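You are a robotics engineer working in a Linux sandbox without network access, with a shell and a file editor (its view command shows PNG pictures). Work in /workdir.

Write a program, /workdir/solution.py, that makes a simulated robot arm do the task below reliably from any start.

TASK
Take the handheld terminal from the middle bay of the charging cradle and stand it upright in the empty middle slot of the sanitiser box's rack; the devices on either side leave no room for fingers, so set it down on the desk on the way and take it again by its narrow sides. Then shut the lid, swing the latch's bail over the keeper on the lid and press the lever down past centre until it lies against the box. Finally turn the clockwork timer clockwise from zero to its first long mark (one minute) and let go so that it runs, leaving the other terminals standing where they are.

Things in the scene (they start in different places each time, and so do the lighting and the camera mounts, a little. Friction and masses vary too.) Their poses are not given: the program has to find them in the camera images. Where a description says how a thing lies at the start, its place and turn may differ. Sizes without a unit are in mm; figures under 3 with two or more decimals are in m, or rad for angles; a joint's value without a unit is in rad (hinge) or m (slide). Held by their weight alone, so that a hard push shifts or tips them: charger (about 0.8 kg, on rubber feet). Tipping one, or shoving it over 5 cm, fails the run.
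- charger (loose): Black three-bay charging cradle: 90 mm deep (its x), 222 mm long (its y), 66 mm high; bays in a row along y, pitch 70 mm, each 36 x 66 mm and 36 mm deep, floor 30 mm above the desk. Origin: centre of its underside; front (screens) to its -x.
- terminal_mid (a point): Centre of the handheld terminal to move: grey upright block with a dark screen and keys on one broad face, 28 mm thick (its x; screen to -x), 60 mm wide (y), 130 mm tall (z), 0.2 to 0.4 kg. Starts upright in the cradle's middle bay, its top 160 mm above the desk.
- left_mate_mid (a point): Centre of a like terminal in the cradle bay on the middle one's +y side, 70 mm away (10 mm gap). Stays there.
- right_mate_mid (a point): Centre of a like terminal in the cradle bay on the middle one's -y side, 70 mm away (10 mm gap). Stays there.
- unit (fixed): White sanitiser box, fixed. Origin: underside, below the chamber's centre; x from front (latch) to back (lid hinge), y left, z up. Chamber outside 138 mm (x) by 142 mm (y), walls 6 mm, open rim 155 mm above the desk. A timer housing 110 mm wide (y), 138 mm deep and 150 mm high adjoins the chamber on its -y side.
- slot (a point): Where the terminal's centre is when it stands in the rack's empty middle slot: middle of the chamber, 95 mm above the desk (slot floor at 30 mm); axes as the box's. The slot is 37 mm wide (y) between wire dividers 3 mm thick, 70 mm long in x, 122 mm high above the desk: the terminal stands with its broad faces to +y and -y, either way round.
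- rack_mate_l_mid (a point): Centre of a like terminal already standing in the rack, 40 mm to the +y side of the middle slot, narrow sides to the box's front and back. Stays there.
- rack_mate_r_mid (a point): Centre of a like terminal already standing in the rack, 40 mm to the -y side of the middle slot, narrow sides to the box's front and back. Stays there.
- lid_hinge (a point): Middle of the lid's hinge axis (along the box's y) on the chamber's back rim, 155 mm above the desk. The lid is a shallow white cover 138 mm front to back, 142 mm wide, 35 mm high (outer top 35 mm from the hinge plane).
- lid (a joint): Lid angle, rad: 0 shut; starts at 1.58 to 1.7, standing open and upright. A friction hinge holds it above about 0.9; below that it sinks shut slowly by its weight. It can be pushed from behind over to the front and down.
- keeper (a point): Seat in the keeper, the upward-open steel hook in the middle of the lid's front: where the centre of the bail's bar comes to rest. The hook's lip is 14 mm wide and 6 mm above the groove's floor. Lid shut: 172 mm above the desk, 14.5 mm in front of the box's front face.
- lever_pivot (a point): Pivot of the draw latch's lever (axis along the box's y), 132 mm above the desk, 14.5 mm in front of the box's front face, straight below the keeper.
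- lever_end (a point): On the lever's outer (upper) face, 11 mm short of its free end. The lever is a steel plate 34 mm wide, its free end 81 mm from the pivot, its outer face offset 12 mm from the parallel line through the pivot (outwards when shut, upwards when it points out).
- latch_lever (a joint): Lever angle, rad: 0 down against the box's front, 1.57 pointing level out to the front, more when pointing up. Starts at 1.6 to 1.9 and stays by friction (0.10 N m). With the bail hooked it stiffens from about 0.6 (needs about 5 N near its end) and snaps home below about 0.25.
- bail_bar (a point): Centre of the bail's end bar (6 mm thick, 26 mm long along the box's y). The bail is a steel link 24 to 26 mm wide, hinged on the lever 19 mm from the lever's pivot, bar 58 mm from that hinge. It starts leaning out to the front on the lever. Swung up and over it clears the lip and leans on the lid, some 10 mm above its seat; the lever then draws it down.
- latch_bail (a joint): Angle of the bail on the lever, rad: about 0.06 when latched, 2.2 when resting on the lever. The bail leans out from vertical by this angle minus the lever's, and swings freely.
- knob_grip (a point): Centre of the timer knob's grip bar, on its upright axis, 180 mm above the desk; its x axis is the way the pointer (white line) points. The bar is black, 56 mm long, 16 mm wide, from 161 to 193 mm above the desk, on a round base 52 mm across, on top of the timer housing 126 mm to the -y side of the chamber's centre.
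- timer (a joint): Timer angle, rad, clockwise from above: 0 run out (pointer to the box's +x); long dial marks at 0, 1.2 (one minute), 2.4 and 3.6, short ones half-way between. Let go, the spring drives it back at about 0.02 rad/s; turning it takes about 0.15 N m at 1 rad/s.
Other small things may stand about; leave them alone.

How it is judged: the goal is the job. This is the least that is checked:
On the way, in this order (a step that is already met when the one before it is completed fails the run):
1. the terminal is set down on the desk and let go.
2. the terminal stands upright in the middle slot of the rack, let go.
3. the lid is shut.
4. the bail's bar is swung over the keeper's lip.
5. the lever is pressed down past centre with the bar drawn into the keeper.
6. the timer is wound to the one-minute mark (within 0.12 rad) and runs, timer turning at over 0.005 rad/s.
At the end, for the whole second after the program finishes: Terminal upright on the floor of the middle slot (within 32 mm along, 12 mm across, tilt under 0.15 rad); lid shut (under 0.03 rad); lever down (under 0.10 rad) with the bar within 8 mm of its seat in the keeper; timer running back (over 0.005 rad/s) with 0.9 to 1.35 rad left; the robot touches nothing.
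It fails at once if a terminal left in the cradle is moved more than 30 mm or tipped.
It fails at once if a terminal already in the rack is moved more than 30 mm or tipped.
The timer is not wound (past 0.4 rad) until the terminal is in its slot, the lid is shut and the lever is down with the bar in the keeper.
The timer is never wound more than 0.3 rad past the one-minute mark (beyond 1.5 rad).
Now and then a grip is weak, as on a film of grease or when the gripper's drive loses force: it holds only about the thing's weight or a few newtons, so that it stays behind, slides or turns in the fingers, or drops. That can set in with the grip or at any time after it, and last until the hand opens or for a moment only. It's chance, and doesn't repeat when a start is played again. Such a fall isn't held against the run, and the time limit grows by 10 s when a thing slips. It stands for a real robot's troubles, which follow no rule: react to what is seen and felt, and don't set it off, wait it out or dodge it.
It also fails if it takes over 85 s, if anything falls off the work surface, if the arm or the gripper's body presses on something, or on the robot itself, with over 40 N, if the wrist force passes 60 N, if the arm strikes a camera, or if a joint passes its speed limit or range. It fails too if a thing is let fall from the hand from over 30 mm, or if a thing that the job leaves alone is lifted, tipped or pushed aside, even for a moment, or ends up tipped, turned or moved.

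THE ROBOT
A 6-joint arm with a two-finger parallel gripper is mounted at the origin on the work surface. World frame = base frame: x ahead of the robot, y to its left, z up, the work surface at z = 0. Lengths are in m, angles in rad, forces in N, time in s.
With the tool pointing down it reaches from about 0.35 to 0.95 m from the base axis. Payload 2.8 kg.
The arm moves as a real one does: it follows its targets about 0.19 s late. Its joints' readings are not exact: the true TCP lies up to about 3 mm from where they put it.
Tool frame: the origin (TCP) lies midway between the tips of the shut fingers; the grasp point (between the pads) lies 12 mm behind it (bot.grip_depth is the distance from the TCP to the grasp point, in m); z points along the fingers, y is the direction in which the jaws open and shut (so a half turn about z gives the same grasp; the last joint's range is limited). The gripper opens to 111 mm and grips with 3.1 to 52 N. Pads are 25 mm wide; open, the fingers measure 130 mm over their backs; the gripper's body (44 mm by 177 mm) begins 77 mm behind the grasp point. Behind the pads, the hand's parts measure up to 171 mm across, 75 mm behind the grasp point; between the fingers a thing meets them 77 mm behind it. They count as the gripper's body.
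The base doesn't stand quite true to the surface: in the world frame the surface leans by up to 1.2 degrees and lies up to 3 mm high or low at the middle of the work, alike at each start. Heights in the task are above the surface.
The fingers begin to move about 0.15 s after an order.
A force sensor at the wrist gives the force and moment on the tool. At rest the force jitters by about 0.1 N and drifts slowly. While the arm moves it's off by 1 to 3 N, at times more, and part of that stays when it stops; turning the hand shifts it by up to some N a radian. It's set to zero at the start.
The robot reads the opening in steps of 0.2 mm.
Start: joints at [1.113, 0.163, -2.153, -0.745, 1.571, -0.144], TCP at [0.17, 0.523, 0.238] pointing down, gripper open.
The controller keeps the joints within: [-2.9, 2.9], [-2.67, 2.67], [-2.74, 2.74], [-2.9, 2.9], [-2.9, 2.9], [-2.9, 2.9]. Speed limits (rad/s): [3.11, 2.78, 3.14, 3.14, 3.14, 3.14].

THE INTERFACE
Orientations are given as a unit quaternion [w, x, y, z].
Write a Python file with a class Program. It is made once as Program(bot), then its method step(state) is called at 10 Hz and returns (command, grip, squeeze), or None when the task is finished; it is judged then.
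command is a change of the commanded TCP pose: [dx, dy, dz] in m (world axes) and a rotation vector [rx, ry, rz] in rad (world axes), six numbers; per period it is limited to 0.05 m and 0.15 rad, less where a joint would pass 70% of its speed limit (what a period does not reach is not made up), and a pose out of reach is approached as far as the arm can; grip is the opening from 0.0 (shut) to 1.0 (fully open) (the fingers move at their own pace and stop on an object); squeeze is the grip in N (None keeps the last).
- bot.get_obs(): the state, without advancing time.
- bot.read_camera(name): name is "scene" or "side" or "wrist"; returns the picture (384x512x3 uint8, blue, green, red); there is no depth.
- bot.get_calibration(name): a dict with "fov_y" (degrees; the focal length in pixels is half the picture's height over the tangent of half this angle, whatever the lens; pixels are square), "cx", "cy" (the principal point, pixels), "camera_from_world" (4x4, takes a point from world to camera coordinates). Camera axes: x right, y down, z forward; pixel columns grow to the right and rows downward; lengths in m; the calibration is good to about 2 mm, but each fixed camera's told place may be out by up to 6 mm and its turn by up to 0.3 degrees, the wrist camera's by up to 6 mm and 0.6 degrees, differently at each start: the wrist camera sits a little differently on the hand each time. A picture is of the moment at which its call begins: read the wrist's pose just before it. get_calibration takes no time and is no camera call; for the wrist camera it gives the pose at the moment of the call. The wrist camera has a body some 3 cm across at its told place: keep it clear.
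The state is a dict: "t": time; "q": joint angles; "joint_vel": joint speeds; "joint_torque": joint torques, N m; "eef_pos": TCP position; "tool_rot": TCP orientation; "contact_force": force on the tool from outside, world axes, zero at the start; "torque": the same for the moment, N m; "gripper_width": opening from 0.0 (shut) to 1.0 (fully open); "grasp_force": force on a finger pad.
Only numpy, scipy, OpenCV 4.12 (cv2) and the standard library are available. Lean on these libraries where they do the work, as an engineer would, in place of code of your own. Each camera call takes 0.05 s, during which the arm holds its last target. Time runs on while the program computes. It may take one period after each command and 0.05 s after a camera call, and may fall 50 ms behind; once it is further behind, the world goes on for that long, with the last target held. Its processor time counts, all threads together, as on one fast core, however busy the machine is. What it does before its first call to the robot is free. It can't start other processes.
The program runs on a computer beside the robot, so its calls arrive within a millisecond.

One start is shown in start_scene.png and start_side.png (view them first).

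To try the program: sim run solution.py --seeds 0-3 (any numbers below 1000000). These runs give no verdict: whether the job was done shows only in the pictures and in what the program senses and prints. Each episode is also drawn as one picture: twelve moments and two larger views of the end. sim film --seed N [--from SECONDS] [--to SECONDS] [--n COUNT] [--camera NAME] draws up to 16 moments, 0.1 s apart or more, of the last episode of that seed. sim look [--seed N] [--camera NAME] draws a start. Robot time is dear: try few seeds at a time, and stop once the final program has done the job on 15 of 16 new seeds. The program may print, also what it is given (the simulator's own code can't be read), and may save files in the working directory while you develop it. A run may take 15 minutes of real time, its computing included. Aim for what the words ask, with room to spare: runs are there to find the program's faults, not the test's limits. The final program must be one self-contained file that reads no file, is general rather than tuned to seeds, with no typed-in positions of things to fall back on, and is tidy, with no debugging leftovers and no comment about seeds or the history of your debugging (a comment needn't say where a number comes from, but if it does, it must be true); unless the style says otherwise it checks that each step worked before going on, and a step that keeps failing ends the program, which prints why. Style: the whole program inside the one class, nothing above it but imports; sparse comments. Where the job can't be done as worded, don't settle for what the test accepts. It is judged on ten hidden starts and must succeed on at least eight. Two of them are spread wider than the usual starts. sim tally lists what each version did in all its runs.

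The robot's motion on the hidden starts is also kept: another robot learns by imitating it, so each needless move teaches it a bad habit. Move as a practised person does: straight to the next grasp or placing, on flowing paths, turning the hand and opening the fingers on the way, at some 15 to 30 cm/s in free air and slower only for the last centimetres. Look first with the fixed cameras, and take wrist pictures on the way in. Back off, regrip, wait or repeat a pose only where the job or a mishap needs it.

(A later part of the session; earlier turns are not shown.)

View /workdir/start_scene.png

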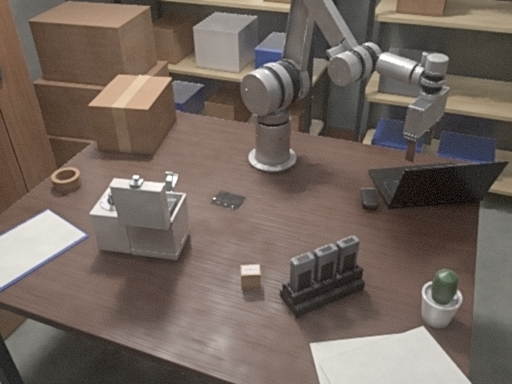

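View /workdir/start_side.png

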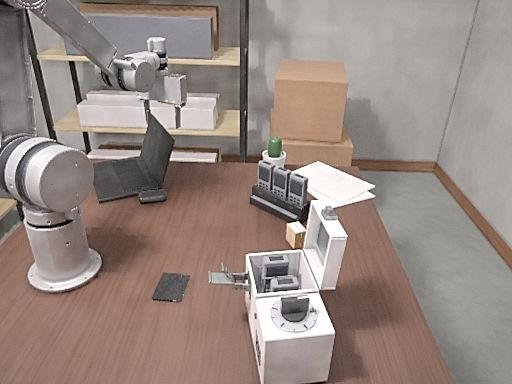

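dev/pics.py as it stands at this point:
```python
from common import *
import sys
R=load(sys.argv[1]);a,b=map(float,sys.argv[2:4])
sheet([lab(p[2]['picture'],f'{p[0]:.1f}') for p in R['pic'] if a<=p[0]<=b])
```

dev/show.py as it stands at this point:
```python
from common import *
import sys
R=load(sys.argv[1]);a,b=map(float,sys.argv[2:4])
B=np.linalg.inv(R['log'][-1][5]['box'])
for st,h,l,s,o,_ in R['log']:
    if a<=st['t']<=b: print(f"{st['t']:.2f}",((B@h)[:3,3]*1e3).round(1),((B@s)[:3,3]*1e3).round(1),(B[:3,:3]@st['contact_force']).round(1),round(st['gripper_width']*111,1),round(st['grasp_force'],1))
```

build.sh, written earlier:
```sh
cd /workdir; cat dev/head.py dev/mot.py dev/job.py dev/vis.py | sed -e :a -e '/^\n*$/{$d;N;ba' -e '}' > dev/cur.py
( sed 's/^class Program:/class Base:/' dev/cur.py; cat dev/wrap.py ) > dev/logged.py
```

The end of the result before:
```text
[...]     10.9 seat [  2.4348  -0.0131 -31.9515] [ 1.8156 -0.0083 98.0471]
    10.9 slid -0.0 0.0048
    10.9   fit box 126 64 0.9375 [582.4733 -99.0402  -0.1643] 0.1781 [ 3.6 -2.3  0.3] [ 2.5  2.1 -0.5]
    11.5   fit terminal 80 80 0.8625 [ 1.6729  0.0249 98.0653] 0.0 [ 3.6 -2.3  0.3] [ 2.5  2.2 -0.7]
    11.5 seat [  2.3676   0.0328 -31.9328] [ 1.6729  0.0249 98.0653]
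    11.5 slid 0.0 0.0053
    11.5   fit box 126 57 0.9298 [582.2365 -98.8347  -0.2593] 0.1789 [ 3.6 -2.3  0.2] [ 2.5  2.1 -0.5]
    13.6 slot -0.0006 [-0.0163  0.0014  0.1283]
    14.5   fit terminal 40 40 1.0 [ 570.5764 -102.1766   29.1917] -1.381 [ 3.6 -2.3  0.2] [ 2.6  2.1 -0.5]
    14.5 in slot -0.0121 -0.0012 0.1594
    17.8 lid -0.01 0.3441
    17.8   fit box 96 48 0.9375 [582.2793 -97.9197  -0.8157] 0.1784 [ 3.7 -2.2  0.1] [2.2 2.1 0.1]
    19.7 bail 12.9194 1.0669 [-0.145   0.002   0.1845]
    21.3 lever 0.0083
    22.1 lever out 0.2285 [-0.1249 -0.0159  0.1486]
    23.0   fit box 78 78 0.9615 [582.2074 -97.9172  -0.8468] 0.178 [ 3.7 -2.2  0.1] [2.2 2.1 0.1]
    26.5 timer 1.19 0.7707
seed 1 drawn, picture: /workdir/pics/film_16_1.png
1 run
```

```bash
cd /workdir/dev; python3 pics.py 18365 1 31; python3 show.py 18365 5.5 7.3;echo; python3 show.py 18365 12.5 14.2; echo; python3 show.py 18365 17 26.6
```

View /workdir/t.png

```text
5.52 [  8.  302.7 179.3] [ 16.2 243.6 150.7] [-0.2  0.8 -0.3] 27.9 16.0
5.62 [ 11.4 281.7 171. ] [ 19.9 222.6 143.1] [-0.1  2.2 -2.6] 27.9 16.0
5.72 [ 15.2 260.7 163.1] [ 22.4 208.6 135.7] [-1.3  0.8 -4.5] 27.9 16.0
5.87 [ 19.6 232.3 151.9] [ 23.7 201.6 128.7] [ 0.8 -0.3 -2.4] 27.9 16.0
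5.97 [ 21.5 219.4 146. ] [ 23.6 201.5 122. ] [-1.8 -0.2 -3. ] 27.9 16.0
6.07 [ 23.1 209.1 139.6] [ 23.6 201.4 115.3] [ 0.8 -1.6 -0.5] 27.9 16.0
6.17 [ 24.9 203.8 133. ] [ 23.5 201.3 108.5] [ 0.4 -0.6 -2. ] 27.9 16.0
6.27 [ 25.4 202.4 124.9] [ 23.5 201.2 103.6] [ 0.2  0.3 -1.1] 27.9 16.0
6.37 [ 24.4 202.4 115.9] [ 23.5 201.2 100.4] [-0.5  0.5 -3.3] 27.9 16.0
6.47 [ 23.8 202.5 108.6] [ 23.5 201.2  98.9] [ 0.2  0.1 -3. ] 27.9 16.0
6.57 [ 23.6 202.5 103.7] [ 23.5 201.2  97.5] [ 0.1  0.8 -2.3] 27.9 16.0
6.67 [ 23.7 202.2 101. ] [ 23.5 201.2  96. ] [-0.1 -0.  -1.7] 27.9 16.0
6.77 [ 23.8 202.   99.6] [ 23.5 201.2  94.6] [ 0.  -0.1 -1.8] 27.9 16.0
6.87 [ 24.7 201.9  99.2] [ 23.5 201.2  99.2] [-3.5  0.9 12.3] 27.9 16.1
6.97 [ 25.6 201.8  99.1] [ 23.5 201.2  99.2] [-7.   0.5 22.5] 28.1 16.1
7.07 [ 25.5 201.8  98.9] [ 23.5 201.2  99.2] [ 1.1 -0.1  1.5] 30.7 0.0
7.17 [ 24.9 201.8  98.4] [ 23.5 201.2  99.2] [-0.2  0.8 -0.1] 41.3 0.0

12.52 [-23.1   1.6 212.3] [-22.4   1.3 187.4] [-1.   1.1 -0.2] 59.9 16.0
12.62 [-22.9   1.4 204.5] [-21.3   1.3 176.2] [ 0.2  0.7 -1.3] 59.9 16.0
12.72 [-22.4   1.1 195.6] [-20.3   1.3 165. ] [-1.4 -0.3 -0.4] 59.9 16.0
12.82 [-21.7   0.7 185.4] [-19.2   1.3 153.9] [ 0.3  0.5 -1.8] 59.9 16.0
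12.92 [-21.    0.2 174.4] [-18.1   1.3 142.7] [ 0.9  0.7 -0.8] 59.9 16.0
13.02 [-20.2  -0.3 163.1] [-17.4   1.3 134.8] [-1.1 -0.2 -1.7] 59.9 16.0
13.12 [-19.4  -0.8 152. ] [-17.    1.3 130.1] [-0.1  1.9 -1.4] 59.9 16.0
13.22 [-19.   -1.  141.6] [-17.    1.3 128.6] [ 1.1 -0.2 -1.3] 59.9 16.0
13.32 [-18.8  -1.2 134.2] [-17.    1.3 127.2] [ 0.7  1.4 -2.7] 59.9 16.0
13.42 [-18.3  -1.  130.5] [-17.    1.3 125.7] [-0.6  0.1 -2.6] 59.9 16.0
13.52 [-17.3  -0.1 129.5] [-17.    1.3 124.3] [-0.2  0.8 -2. ] 59.9 16.0
13.62 [-16.4   0.5 128.9] [-17.    1.3 128.9] [-3.   0.3  7. ] 59.9 16.0
13.72 [-15.5   0.5 128.6] [-17.    1.3 128.9] [-3.8  1.  14.6] 59.9 16.1
13.82 [-15.5   0.7 128.4] [-17.    1.3 128.9] [ 1.2 -0.2  0.1] 62.6 0.3
13.92 [-15.8   1.  128. ] [-17.    1.3 132.8] [-0.5  0.8  0.3] 69.0 0.0
14.02 [-16.8   1.6 127.1] [-17.    1.3 140.6] [ 0.5  0.2 -0. ] 69.9 0.3
14.12 [-17.8   2.2 128.5] [-17.    1.3 152.3] [ 0.5  0.3 -0.9] 70.1 0.2

17.07 [ 14.5   4.8 250.5] [-25.1  -1.  217.1] [-1.8  1.7  2.9] 0.4 1.2
17.17 [  1.3   4.5 239. ] [-41.9  -1.  212.2] [0.3 2.  2.7] 0.4 1.0
17.27 [-12.4   4.6 226.7] [-62.5  -1.  212.3] [ 0.4 -1.4 -1.1] 0.4 0.3
17.37 [-28.1   4.6 217.3] [-83.   -1.  212.3] [-0.3 -1.2 -2.1] 0.4 0.0
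17.47 [-46.3   4.5 212.9] [-103.5   -1.   212.4] [ 1.1 -0.1 -0.5] 0.4 0.0
17.57 [-65.7   4.1 212.5] [-124.1   -1.   212.5] [-0.5  0.8 -0.6] 0.4 0.0
17.67 [-85.7   3.6 213.1] [-144.6   -1.1  212.5] [-0.5 -0.4  0.2] 0.4 0.0
17.77 [-106.1    3.3  213.4] [-158.5   -1.   209. ] [-1.3  0.3  0.2] 0.4 0.0
17.92 [-133.2    2.8  214.3] [-165.8   -0.8  201.7] [0.5 0.6 0.1] 0.4 0.0
18.02 [-145.6    2.4  213.4] [-166.5   -0.6  190.8] [-0.3  0.5  0.5] 0.4 0.0
18.12 [-155.7    2.1  209.1] [-167.2   -0.3  179.9] [ 0.7 -0.2  0.1] 0.4 0.0
18.22 [-160.7    1.4  204. ] [-164.3   -0.2  172.7] [ 0.  -0.1  1.5] 0.4 0.0
18.37 [-164.     1.9  189.6] [-157.6   -0.1  169. ] [ 0.2 -0.4 -0.7] 0.4 0.0
18.47 [-163.5    1.4  182.5] [-147.3   -0.1  169. ] [-0.5  0.2  0.6] 0.4 0.0
18.57 [-161.4    0.2  176.2] [-137.    -0.1  170. ] [-1.5 -0.7  1.2] 0.4 0.0
18.67 [-157.7    1.3  169.5] [-126.9   -0.1  172. ] [-1.4  0.2  1. ] 0.4 0.8
18.77 [-146.6    0.2  169.7] [-116.9   -0.1  175. ] [-0.8  1.   0.3] 0.4 0.0
18.87 [-133.9   -0.8  172.9] [-106.9   -0.1  178. ] [-0.3 -0.2  1.8] 0.4 0.0
18.97 [-123.9   -0.3  174.7] [-100.3   -0.1  180. ] [-0.6  0.5 -0.4] 0.4 0.0
19.07 [-114.    -0.1  177.4] [-102.4   -0.1  181.4] [-1.  -0.4 -0.6] 0.4 0.0
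19.17 [-105.8    0.1  179.6] [-113.2   -0.1  182.3] [-0.8 -0.9  0.3] 0.4 0.0
19.27 [-103.2    0.5  180.2] [-129.4   -0.1  183.5] [ 0.6 -0.5  0.2] 0.4 0.0
19.37 [-104.7    1.2  180.6] [-145.7   -0.1  184.8] [ 1.2 -0.9  0.1] 0.4 0.0
19.47 [-116.4    2.6  181. ] [-155.5   -0.1  183.6] [-0.4 -0.1 -0.2] 0.4 0.0
19.57 [-132.1    2.4  183.1] [-158.9   -0.1  180. ] [-0.3 -0.1 -0.5] 0.4 0.0
19.67 [-145.     1.9  184.6] [-156.6   -0.1  172.3] [-2.5  0.   0.5] 0.4 0.0
19.82 [-155.     0.6  182.9] [-154.9   -0.1  162.8] [-0.  -0.5 -0.2] 0.4 0.0
19.92 [-155.1   -0.5  181.3] [-155.1   -0.1  151.4] [-0.3 -0.1  1.1] 0.4 0.0
20.02 [-154.4   -1.1  173.7] [-155.8   -0.1  139.7] [-0.7  0.3 -0.2] 0.4 0.0
20.12 [-154.3   -1.2  162.9] [-156.1   -0.1  127.5] [-1.6  1.3  0.8] 0.4 0.3
20.22 [-154.6   -1.1  151.3] [-154.2   -0.1  115.7] [-2.   1.6  1.9] 0.4 0.7
20.32 [-154.    -0.6  140. ] [-150.5   -0.1  104.9] [-1.5 -0.3  0.6] 0.4 0.5
20.42 [-152.9   -0.5  128.4] [-145.4   -0.1   95.8] [-1.7  1.2  0.5] 0.4 0.9
20.52 [-150.7   -0.5  116.7] [-139.5   -0.1   88.2] [-2.   0.6  1.9] 0.4 0.8
20.62 [-146.9   -0.4  105.9] [-133.4   -0.1   82.3] [-1.4 -1.1  0.5] 0.4 0.6
20.72 [-142.2   -0.2   96.4] [-127.5   -0.1   77.9] [-0.2 -0.7  2.1] 0.4 0.6
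20.82 [-137.5    0.2   88.5] [-122.1   -0.1   74.8] [-1.2 -0.9  2.1] 0.4 0.9
20.92 [-134.7    1.4   81.5] [-117.9   -0.1   72.9] [-2.1 -1.5  1.8] 0.4 0.9
21.02 [-131.2    1.3   76.3] [-115.    -0.1   71.8] [-1.4  1.6  1.9] 0.4 0.9
21.12 [-126.1   -0.4   73.6] [-113.7   -0.1   71.3] [-2.2  1.7 -1. ] 0.4 0.8
21.22 [-120.4   -1.    73. ] [-113.3   -0.1   71.2] [-2.2  0.1 -1.4] 0.4 0.6
21.32 [-116.3   -0.8   73.1] [-115.7   -0.1   74.4] [-1.7 -0.3 -0.8] 0.4 0.4
21.42 [-114.2   -0.4   73.2] [-120.5   -0.1   80.8] [-0.9 -0.  -0.3] 0.4 0.4
21.52 [-113.9   -0.3   73.5] [-127.7   -0.1   90.4] [-1.8  0.5 -1.1] 0.4 0.5
21.62 [-114.7    0.3   75.9] [-131.5   -3.1  104.5] [-0.6 -0.7 -0.7] 0.4 0.0
21.72 [-118.9    2.7   83.2] [-131.9   -9.1  123. ] [-0.3 -0.2  1.4] 0.4 0.0
21.82 [-123.5    1.7   93.6] [-128.9  -18.1  146. ] [-0.4  0.6  0.6] 0.4 0.0
21.92 [-128.9   -0.1  106.1] [-125.9  -27.1  169. ] [-2.6  0.7 -0.3] 0.4 0.0
22.02 [-128.7   -6.6  124.8] [-122.9  -36.1  192. ] [-1.4  0.6 -1.3] 0.4 0.0
22.12 [-124.8  -15.9  148.6] [-114.2  -46.6  208.1] [ 1.2  1.3 -1.4] 0.4 0.0
22.27 [-119.2  -28.7  183.5] [-99.9 -58.6 217.2] [2.1 0.2 0.9] 0.4 0.0
22.37 [-114.9  -35.7  198.1] [-79.9 -72.  219.4] [-2.1  0.5 -0.2] 3.1 0.0
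22.47 [-105.3  -45.9  210.4] [-59.9 -85.5 221.5] [-0.3 -0.6  0.3] 13.7 0.0
22.57 [-90.  -59.  221.7] [-39.9 -99.  223.7] [0.8 0.8 0.6] 25.9 0.0
22.67 [-72.7 -73.1 226.3] [ -19.9 -112.5  225.9] [-0.5 -1.7  1.3] 37.8 0.0
22.77 [-54.6 -87.5 227.5] [  -6.6 -121.5  223.5] [-1.2  0.   1.4] 41.6 0.0
22.87 [ -35.5 -101.1  228.9] [   0.1 -126.   216.5] [ 0.7 -0.5  0.3] 42.0 0.0
22.97 [ -18.7 -112.5  228.7] [   0.1 -126.   206.6] [1.4 0.3 1.5] 42.0 0.0
23.12 [  -4.5 -122.2  221.8] [   0.1 -126.   198.2] [-0.3  0.2 -1.1] 42.0 0.0
23.22 [  -3.1 -123.1  213.2] [   0.1 -126.   191.4] [ 1.  -0.3 -0.3] 42.0 0.0
23.32 [  -0.2 -125.2  207.1] [   0.  -126.   184.6] [-0.7  0.3  0.8] 42.0 0.0
23.42 [   2.3 -127.1  201.3] [   0.  -126.   177.8] [0.  0.5 0.6] 42.0 0.0
23.52 [   2.  -126.9  193.2] [   0.  -126.   173.3] [ 0.4 -0.3 -0.7] 42.0 0.0
23.62 [   1.2 -126.3  185.1] [   0. -126.  171.] [-0.2 -0.4  0.3] 42.0 0.0
23.72 [   0.7 -125.9  178.4] [   0. -126.  171.] [-1.  -0.5 -0.5] 42.0 0.0
23.82 [   0.4 -125.7  174. ] [   0. -126.  171.] [-0.2 -0.9 -0.1] 42.0 0.0
23.92 [   0.3 -125.7  172.2] [   0. -126.  171.] [-0.4 -0.2 -0.1] 42.0 0.0
24.02 [   0.4 -125.7  172.2] [   0. -126.  171.] [ 0.   0.5 -0.1] 39.4 0.0
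24.12 [   0.5 -125.8  172.2] [   0. -126.  171.] [-0.   0.  -0.2] 28.7 0.0
24.22 [   0.4 -125.8  172.2] [   0. -126.  171.] [-0.2  0.4  0. ] 16.6 0.0
24.32 [   0.4 -125.7  172.2] [   0. -126.  171.] [-1.   2.8  2.9] 15.9 12.0
24.42 [   0.5 -125.7  172.2] [   0. -126.  171.] [-1.1  3.1  3.2] 15.9 12.0
24.52 [   0.4 -125.7  172.1] [   0. -126.  171.] [0.  2.8 2.3] 15.9 12.0
24.62 [   0.4 -125.7  172.1] [   0. -126.  171.] [-1.   2.   1.7] 15.9 12.0
24.72 [   0.4 -125.8  172.2] [   0. -126.  171.] [0.3 1.2 1.2] 15.9 12.0
24.82 [   0.4 -125.9  172.2] [   0. -126.  171.] [1.3 0.5 0.1] 15.9 12.0
24.92 [   0.3 -125.9  172.2] [   0. -126.  171.] [ 1.6 -0.  -0.4] 15.9 12.0
25.02 [   0.3 -126.   172.2] [   0. -126.  171.] [ 2.1 -2.1  0. ] 15.9 12.0
25.12 [   0.2 -126.1  172.2] [   0. -126.  171.] [ 2.7 -1.6  1.2] 15.9 12.0
25.22 [   0.1 -126.1  172.2] [   0. -126.  171.] [ 1.6 -0.6  0.9] 15.9 12.0
25.32 [   0.1 -126.1  172.2] [   0. -126.  171.] [ 0.2 -0.4  2.1] 15.9 12.0
25.42 [   0.  -126.2  172.2] [   0. -126.  171.] [-1.8  1.4  3.2] 15.9 12.0
25.52 [   0.  -126.2  172.2] [   0. -126.  171.] [-2.6  1.6  1.9] 15.9 12.0
25.62 [   0.  -126.3  172.2] [   0. -126.  171.] [-2.6  2.   3.2] 15.9 12.0
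25.72 [   0.  -126.1  172. ] [   0. -126.  171.] [ 0.   0.2 -0.2] 18.6 0.0
25.82 [  -0.1 -126.1  171.3] [   0.  -126.   175.5] [-0.4  0.8  0. ] 29.4 0.0
25.92 [  -0.1 -126.   171.2] [   0.  -126.   184.5] [0.  0.6 0.1] 39.6 0.0
26.02 [   0.2 -125.4  171.1] [   0. -126.  198.] [0.1 0.4 0.3] 41.8 0.0
26.12 [  -2.4 -123.4  171.7] [   0.  -126.   211.5] [-0.5  0.3 -2. ] 42.0 0.0
26.22 [  -2.4 -123.3  182.6] [   0.  -126.   220.5] [ 0.6  0.4 -0.9] 42.0 0.0
26.32 [  -0.7 -124.4  198.8] [   0. -126.  225.] [ 1.2  0.9 -0.3] 42.0 0.0
26.42 [  -0.3 -124.7  211.6] [   0. -126.  225.] [-1.2  0.3 -0.3] 42.0 0.0
26.52 [   0.2 -124.9  220.1] [   0. -126.  225.] [0.2 0.3 0. ] 42.0 0.0
```

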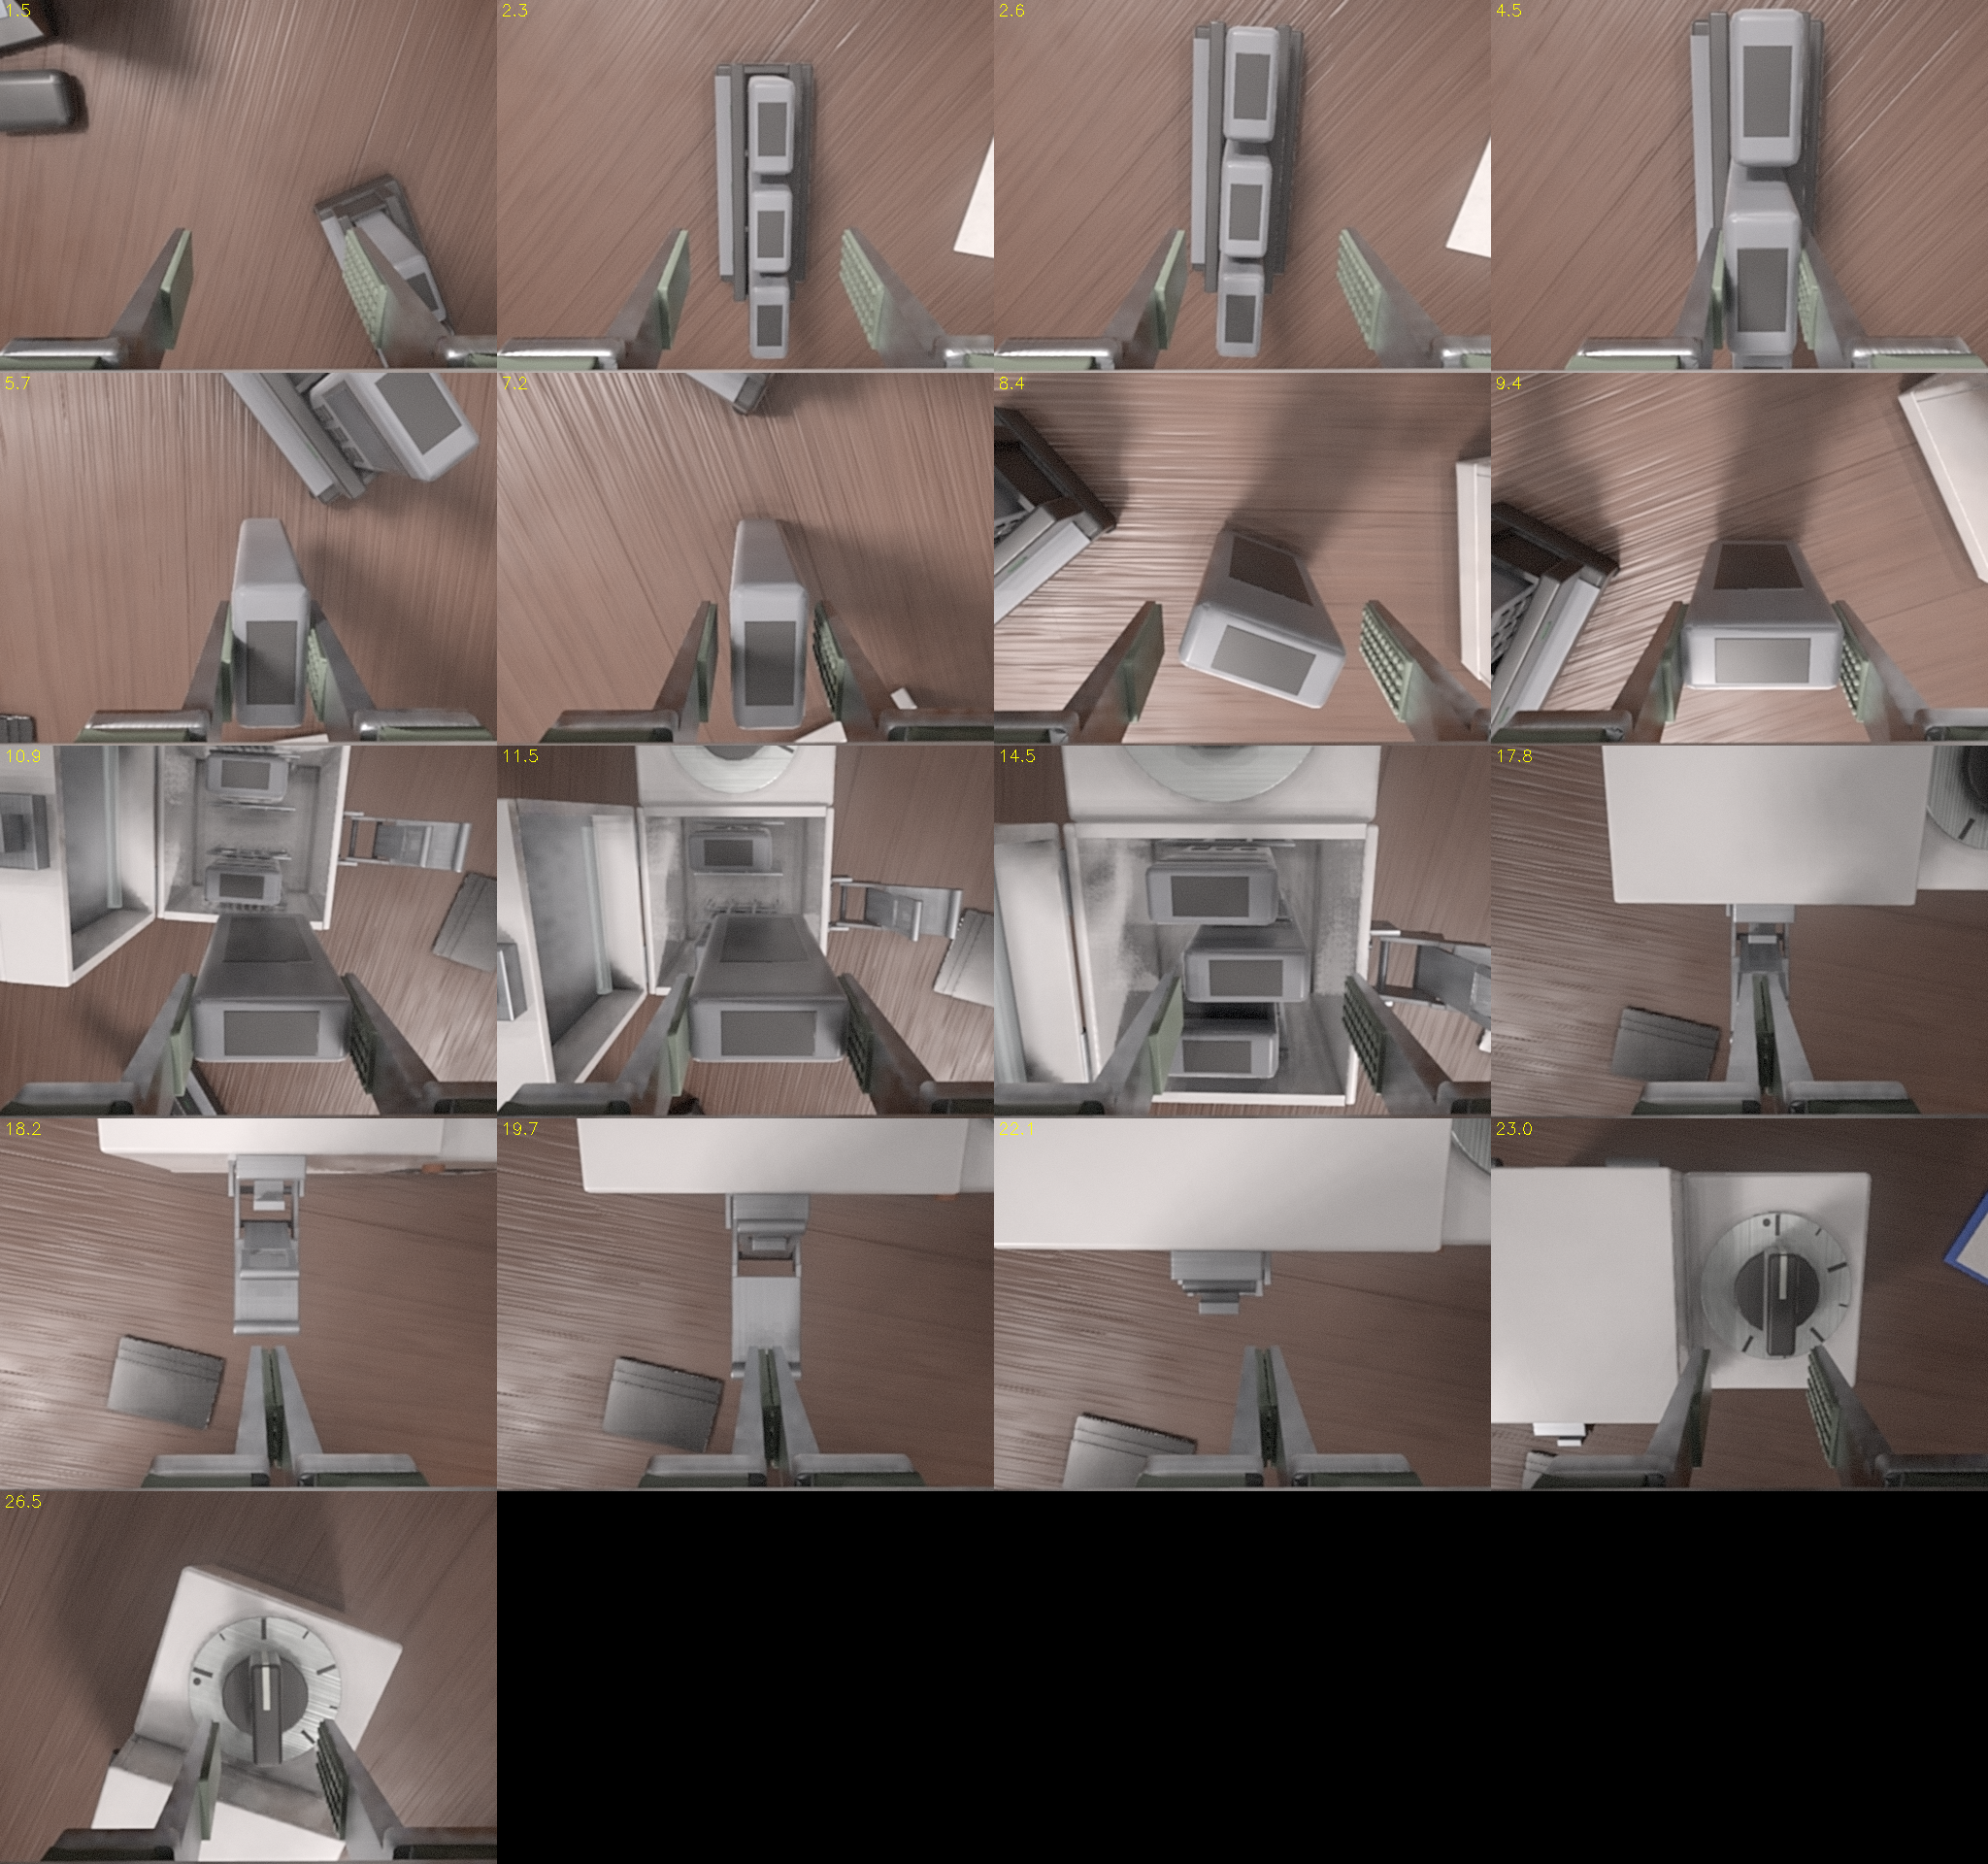

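```bash
cd /workdir; cat >> dev/wrap.py <<'E'
    def work(s):
        yield from super().work()
        s.note('DONE')
        if not EPILOGUE: return
        yield from s.wait(10)
        s.timer_angle(s.look())
        yield from s.go(s.at_box(-.11,.25,yaw=-1.3,y=-.03),.25)
        yield from s.go(s.pose['box']@s.frame((-.115,.10,.15),(-.95,0,0))@s.down(0,0,0,-np.pi/2),.2)
        yield from s.wait(6)
        s.look()
EPILOGUE=True
E
sh dev/build.sh; sim run dev/logged.py --seeds 2-5 > out.txt; cut -c1-110 out.txt | grep -v "seat\|fit terminal .* [01]\.[789]\|fit terminal .* 1\.0 "
```

```text
seed 2: ran (30.18 s, 0.23 s of it while the program computed)
  peaks (forces smoothed over 0.04 s; joint_speed as a share of its limit): {'wrist_N': 14.5, 'joint_speed': 0
  printed:
    id 18418.945
    0.0 survey [ 0.58  -0.146] -0.15 0.3423 [0.604 0.35 ] 0.09 0.3118
    0.0 spot [0.545 0.045 0.   ]
    1.5   fit None 40 40 0.95   [-0.8 -4.1 -1.5] [ 1.8 -1.4 -1.4]
    4.1 take [ -0.3626  -0.363  -30.8615] 0.0281 15.8734
    4.6 slid 0.0007 0.0115
    6.1 slid -0.0011 0.0006
    7.2 desk -0.0001 [0.5453 0.0453 0.0979]
    9.3 take [  1.2374  -1.3535 -32.9284] 0.0601 15.9473
    9.7 slid 0.0005 0.0005
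    11.1 slid 0.0004 0.0013
    11.1   fit box 126 70 0.9 [ 572.6127 -165.1635   -0.4265] -0.1696 [-0.8 -4.  -1.9] [ 0.6 -2.7 -4.7]
    11.8 slid 0.0007 0.0004
    11.8   fit box 126 58 0.9828 [ 572.7105 -164.5068   -0.731 ] -0.1687 [-0.8 -4.  -2. ] [ 0.3 -2.7 -5. ]
    13.9 slot -0.0009 [-0.0164 -0.0001  0.1277]
    14.8 in slot -0.0117 -0.0012 0.1586
    18.1 lid -0.01 0.3827
    18.1   fit box 96 48 0.875 [ 572.4464 -163.4859   -0.9553] -0.1697 [-0.8 -4.1 -1.9] [-0.4 -2.5 -4.2]
    20.0 bail 14.5709 25.0218 [-0.1454  0.0035  0.1842]
    21.6 lever 0.008
    22.4 lever out 0.7313 [-0.1264 -0.0146  0.1481]
    24.6 lever 0.0078
    25.4 lever out 0.7219 [-0.1267 -0.0147  0.1478]
    27.5 lever 0.0079
    28.3 lever out 0.721 [-0.1267 -0.0147  0.1479]
    Stopped at 28.9 s: the lever does not stay down
seed 3: ran (29.87 s, 0.22 s of it while the program computed)
  peaks (forces smoothed over 0.04 s; joint_speed as a share of its limit): {'wrist_N': 33.72, 'joint_speed': 
  printed:
    id 18418.944
    0.0 survey [ 0.568 -0.17 ] 0.06 0.3211 [0.584 0.21 ] 0.21 0.3192
    0.0 spot [0.415 0.15  0.   ]
    1.6   fit None 40 40 1.0   [-0.4 -0.4  1.9] [0.4 0.9 1.7]
    4.2 take [ -0.5577  -0.3976 -30.7066] 0.0279 15.9534
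    4.7 slid -0.0003 0.0039
    5.7 slid -0.0 0.0055
    6.8 desk 0.0006 [0.4163 0.1509 0.0999]
    8.9 take [ -0.1479   0.4385 -29.6913] 0.0601 15.9102
    9.3 slid -0.001 0.0059
    11.1 slid -0.0009 0.0021
    11.1   fit box 126 71 0.6479 [ 575.6591 -169.8754   -0.2137] 0.0359 [-0.4 -0.5  1.9] [-0.1  0.5 -0.4]
    11.6 slid -0.0008 0.0067
    11.6   fit box 126 55 0.6909 [ 575.6567 -169.6574   -0.1088] 0.0327 [-0.5 -0.5  1.9] [-0.1  0.8 -0.7]
    13.8 slot -0.0014 [-0.0158 -0.0006  0.1291]
    14.7 in slot -0.0133 -0.0012 0.1585
    18.0 lid -0.02 0.2084
    18.0   fit box 96 47 0.4894 [ 575.6482 -168.7749   -0.6744] 0.0311 [-0.5 -0.5  1.8] [-0.4  0.9 -0.3]
    19.9 bail 34.6661 24.5227 [-0.1436  0.0024  0.1841]
    21.5 lever 0.0086
    22.3 lever out 0.6948 [-0.1237 -0.0166  0.1483]
    24.5 lever 0.0083
    25.2 lever out 0.6931 [-0.1235 -0.0166  0.1487]
    27.3 lever 0.0084
    28.0 lever out 0.6888 [-0.1235 -0.0166  0.1487]
    Stopped at 28.6 s: the lever does not stay down
seed 4: ran (31.38 s, 0.23 s of it while the program computed)
  peaks (forces smoothed over 0.04 s; joint_speed as a share of its limit): {'wrist_N': 27.51, 'joint_speed': 
  printed:
    id 18419.064
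    0.0 survey [ 0.592 -0.146] -0.15 0.3048 [0.532 0.226] 0.48 0.2768
    0.0 spot [0.395 0.2   0.   ]
    1.5   fit None 40 40 0.675   [ 0.1  0.7 -4.4] [-0.9  0.4  0.4]
    4.1 take [ -0.1448  -0.555  -30.6719] 0.0281 15.8733
    4.6 slid -0.0003 0.005
    5.8 slid -0.0003 0.0052
    6.9 desk 0.0009 [0.3962 0.1993 0.0999]
    9.0 take [  2.6508  -0.5469 -31.9047] 0.0601 15.9607
    9.4 slid -0.0004 0.0015
    11.3 slid -0.0002 0.0017
    11.3   fit box 126 67 0.9701 [ 597.0184 -142.9712   -0.6608] -0.1632 [-0.5  1.4 -4. ] [ 0.4  2.2 -2.3]
    11.8 slid -0.0003 0.0025
    11.8   fit box 126 55 0.8545 [ 596.8353 -142.9268   -0.732 ] -0.1643 [-0.5  1.5 -4. ] [ 0.4  2.4 -2.3]
    13.9 slot -0.0009 [-0.0163  0.0027  0.1278]
    14.8 in slot -0.0118 -0.0015 0.1588
    18.1 lid -0.02 0.2955
    18.1   fit box 96 46 0.8696 [ 597.6836 -141.823    -1.5077] -0.1658 [-0.5  1.6 -4.1] [-0.3  2.3 -1.7]
    20.0 bail 16.0602 13.1418 [-0.1453  0.0039  0.1841]
    21.6 lever 0.0081
    22.4 lever out 0.1565 [-0.127  -0.0143  0.1481]
    23.3   fit box 78 78 0.9487 [ 597.4123 -141.89     -1.4667] -0.166 [-0.5  1.6 -4.1] [ 0.1  2.1 -1.4]
    26.8 timer 1.175 0.7973
    26.8 DONE
    27.9 timer 1.145 0.7985
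seed 5: ran (31.07 s, 0.22 s of it while the program computed)
  peaks (forces smoothed over 0.04 s; joint_speed as a share of its limit): {'wrist_N': 26.57, 'joint_speed': 
  printed:
    id 18418.985
    0.0 survey [ 0.592 -0.11 ] -0.09 0.2958 [0.46 0.21] -0.09 0.313
    0.0 spot [0.325 0.25  0.   ]
    1.4   fit None 40 40 0.9   [-1.2  4.  -1.4] [-2.  -1.   0.2]
    3.9 take [ -0.3443  -0.4954 -30.5341] 0.0281 15.8806
    4.4 slid -0.0008 0.0038
    5.4 slid -0.0012 0.0004
    6.4 desk 0.0016 [0.326  0.2487 0.0999]
    8.5 take [  1.8052  -0.3332 -29.9912] 0.0601 15.9599
    8.9 slid -0.0016 0.0046
    11.0 slid -0.0018 0.0057
    11.0   fit box 126 64 0.9844 [ 592.016  -113.088    -0.3784] -0.0936 [-1.4  4.  -1.2] [-2.9 -1.  -2.6]
    11.6 slid -0.0019 0.0072
    11.6   fit box 126 54 0.8148 [ 592.0856 -112.9982   -0.521 ] -0.0915 [-1.4  4.1 -1.3] [-2.7 -0.9 -3.3]
    13.6 slot 0.0004 [-0.0164  0.0008  0.1294]
    14.5 in slot -0.0134 -0.0016 0.159
    17.8 lid -0.01 0.3497
    17.8   fit box 96 44 0.9318 [ 592.4545 -112.5036   -0.9556] -0.0913 [-1.4  4.1 -1.3] [-2.9 -0.8 -3.1]
    19.7 bail 18.1036 30.8572 [-0.1453  0.0036  0.1841]
    21.3 lever 0.008
    22.1 lever out 0.0275 [-0.1266 -0.0145  0.1481]
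    23.0   fit box 78 78 0.9359 [ 592.6713 -112.3688   -0.8807] -0.0913 [-1.4  4.1 -1.3] [-3.  -0.7 -3.4]
    26.5 timer 1.175 0.8056
    26.5 DONE
    27.6 timer 1.16 0.8042
seed 2 drawn, picture: /workdir/pics/film_20_2.png
seed 3 drawn, picture: /workdir/pics/film_20_3.png
seed 4 drawn, picture: /workdir/pics/film_20_4.png
seed 5 drawn, picture: /workdir/pics/film_20_5.png
4 run
```

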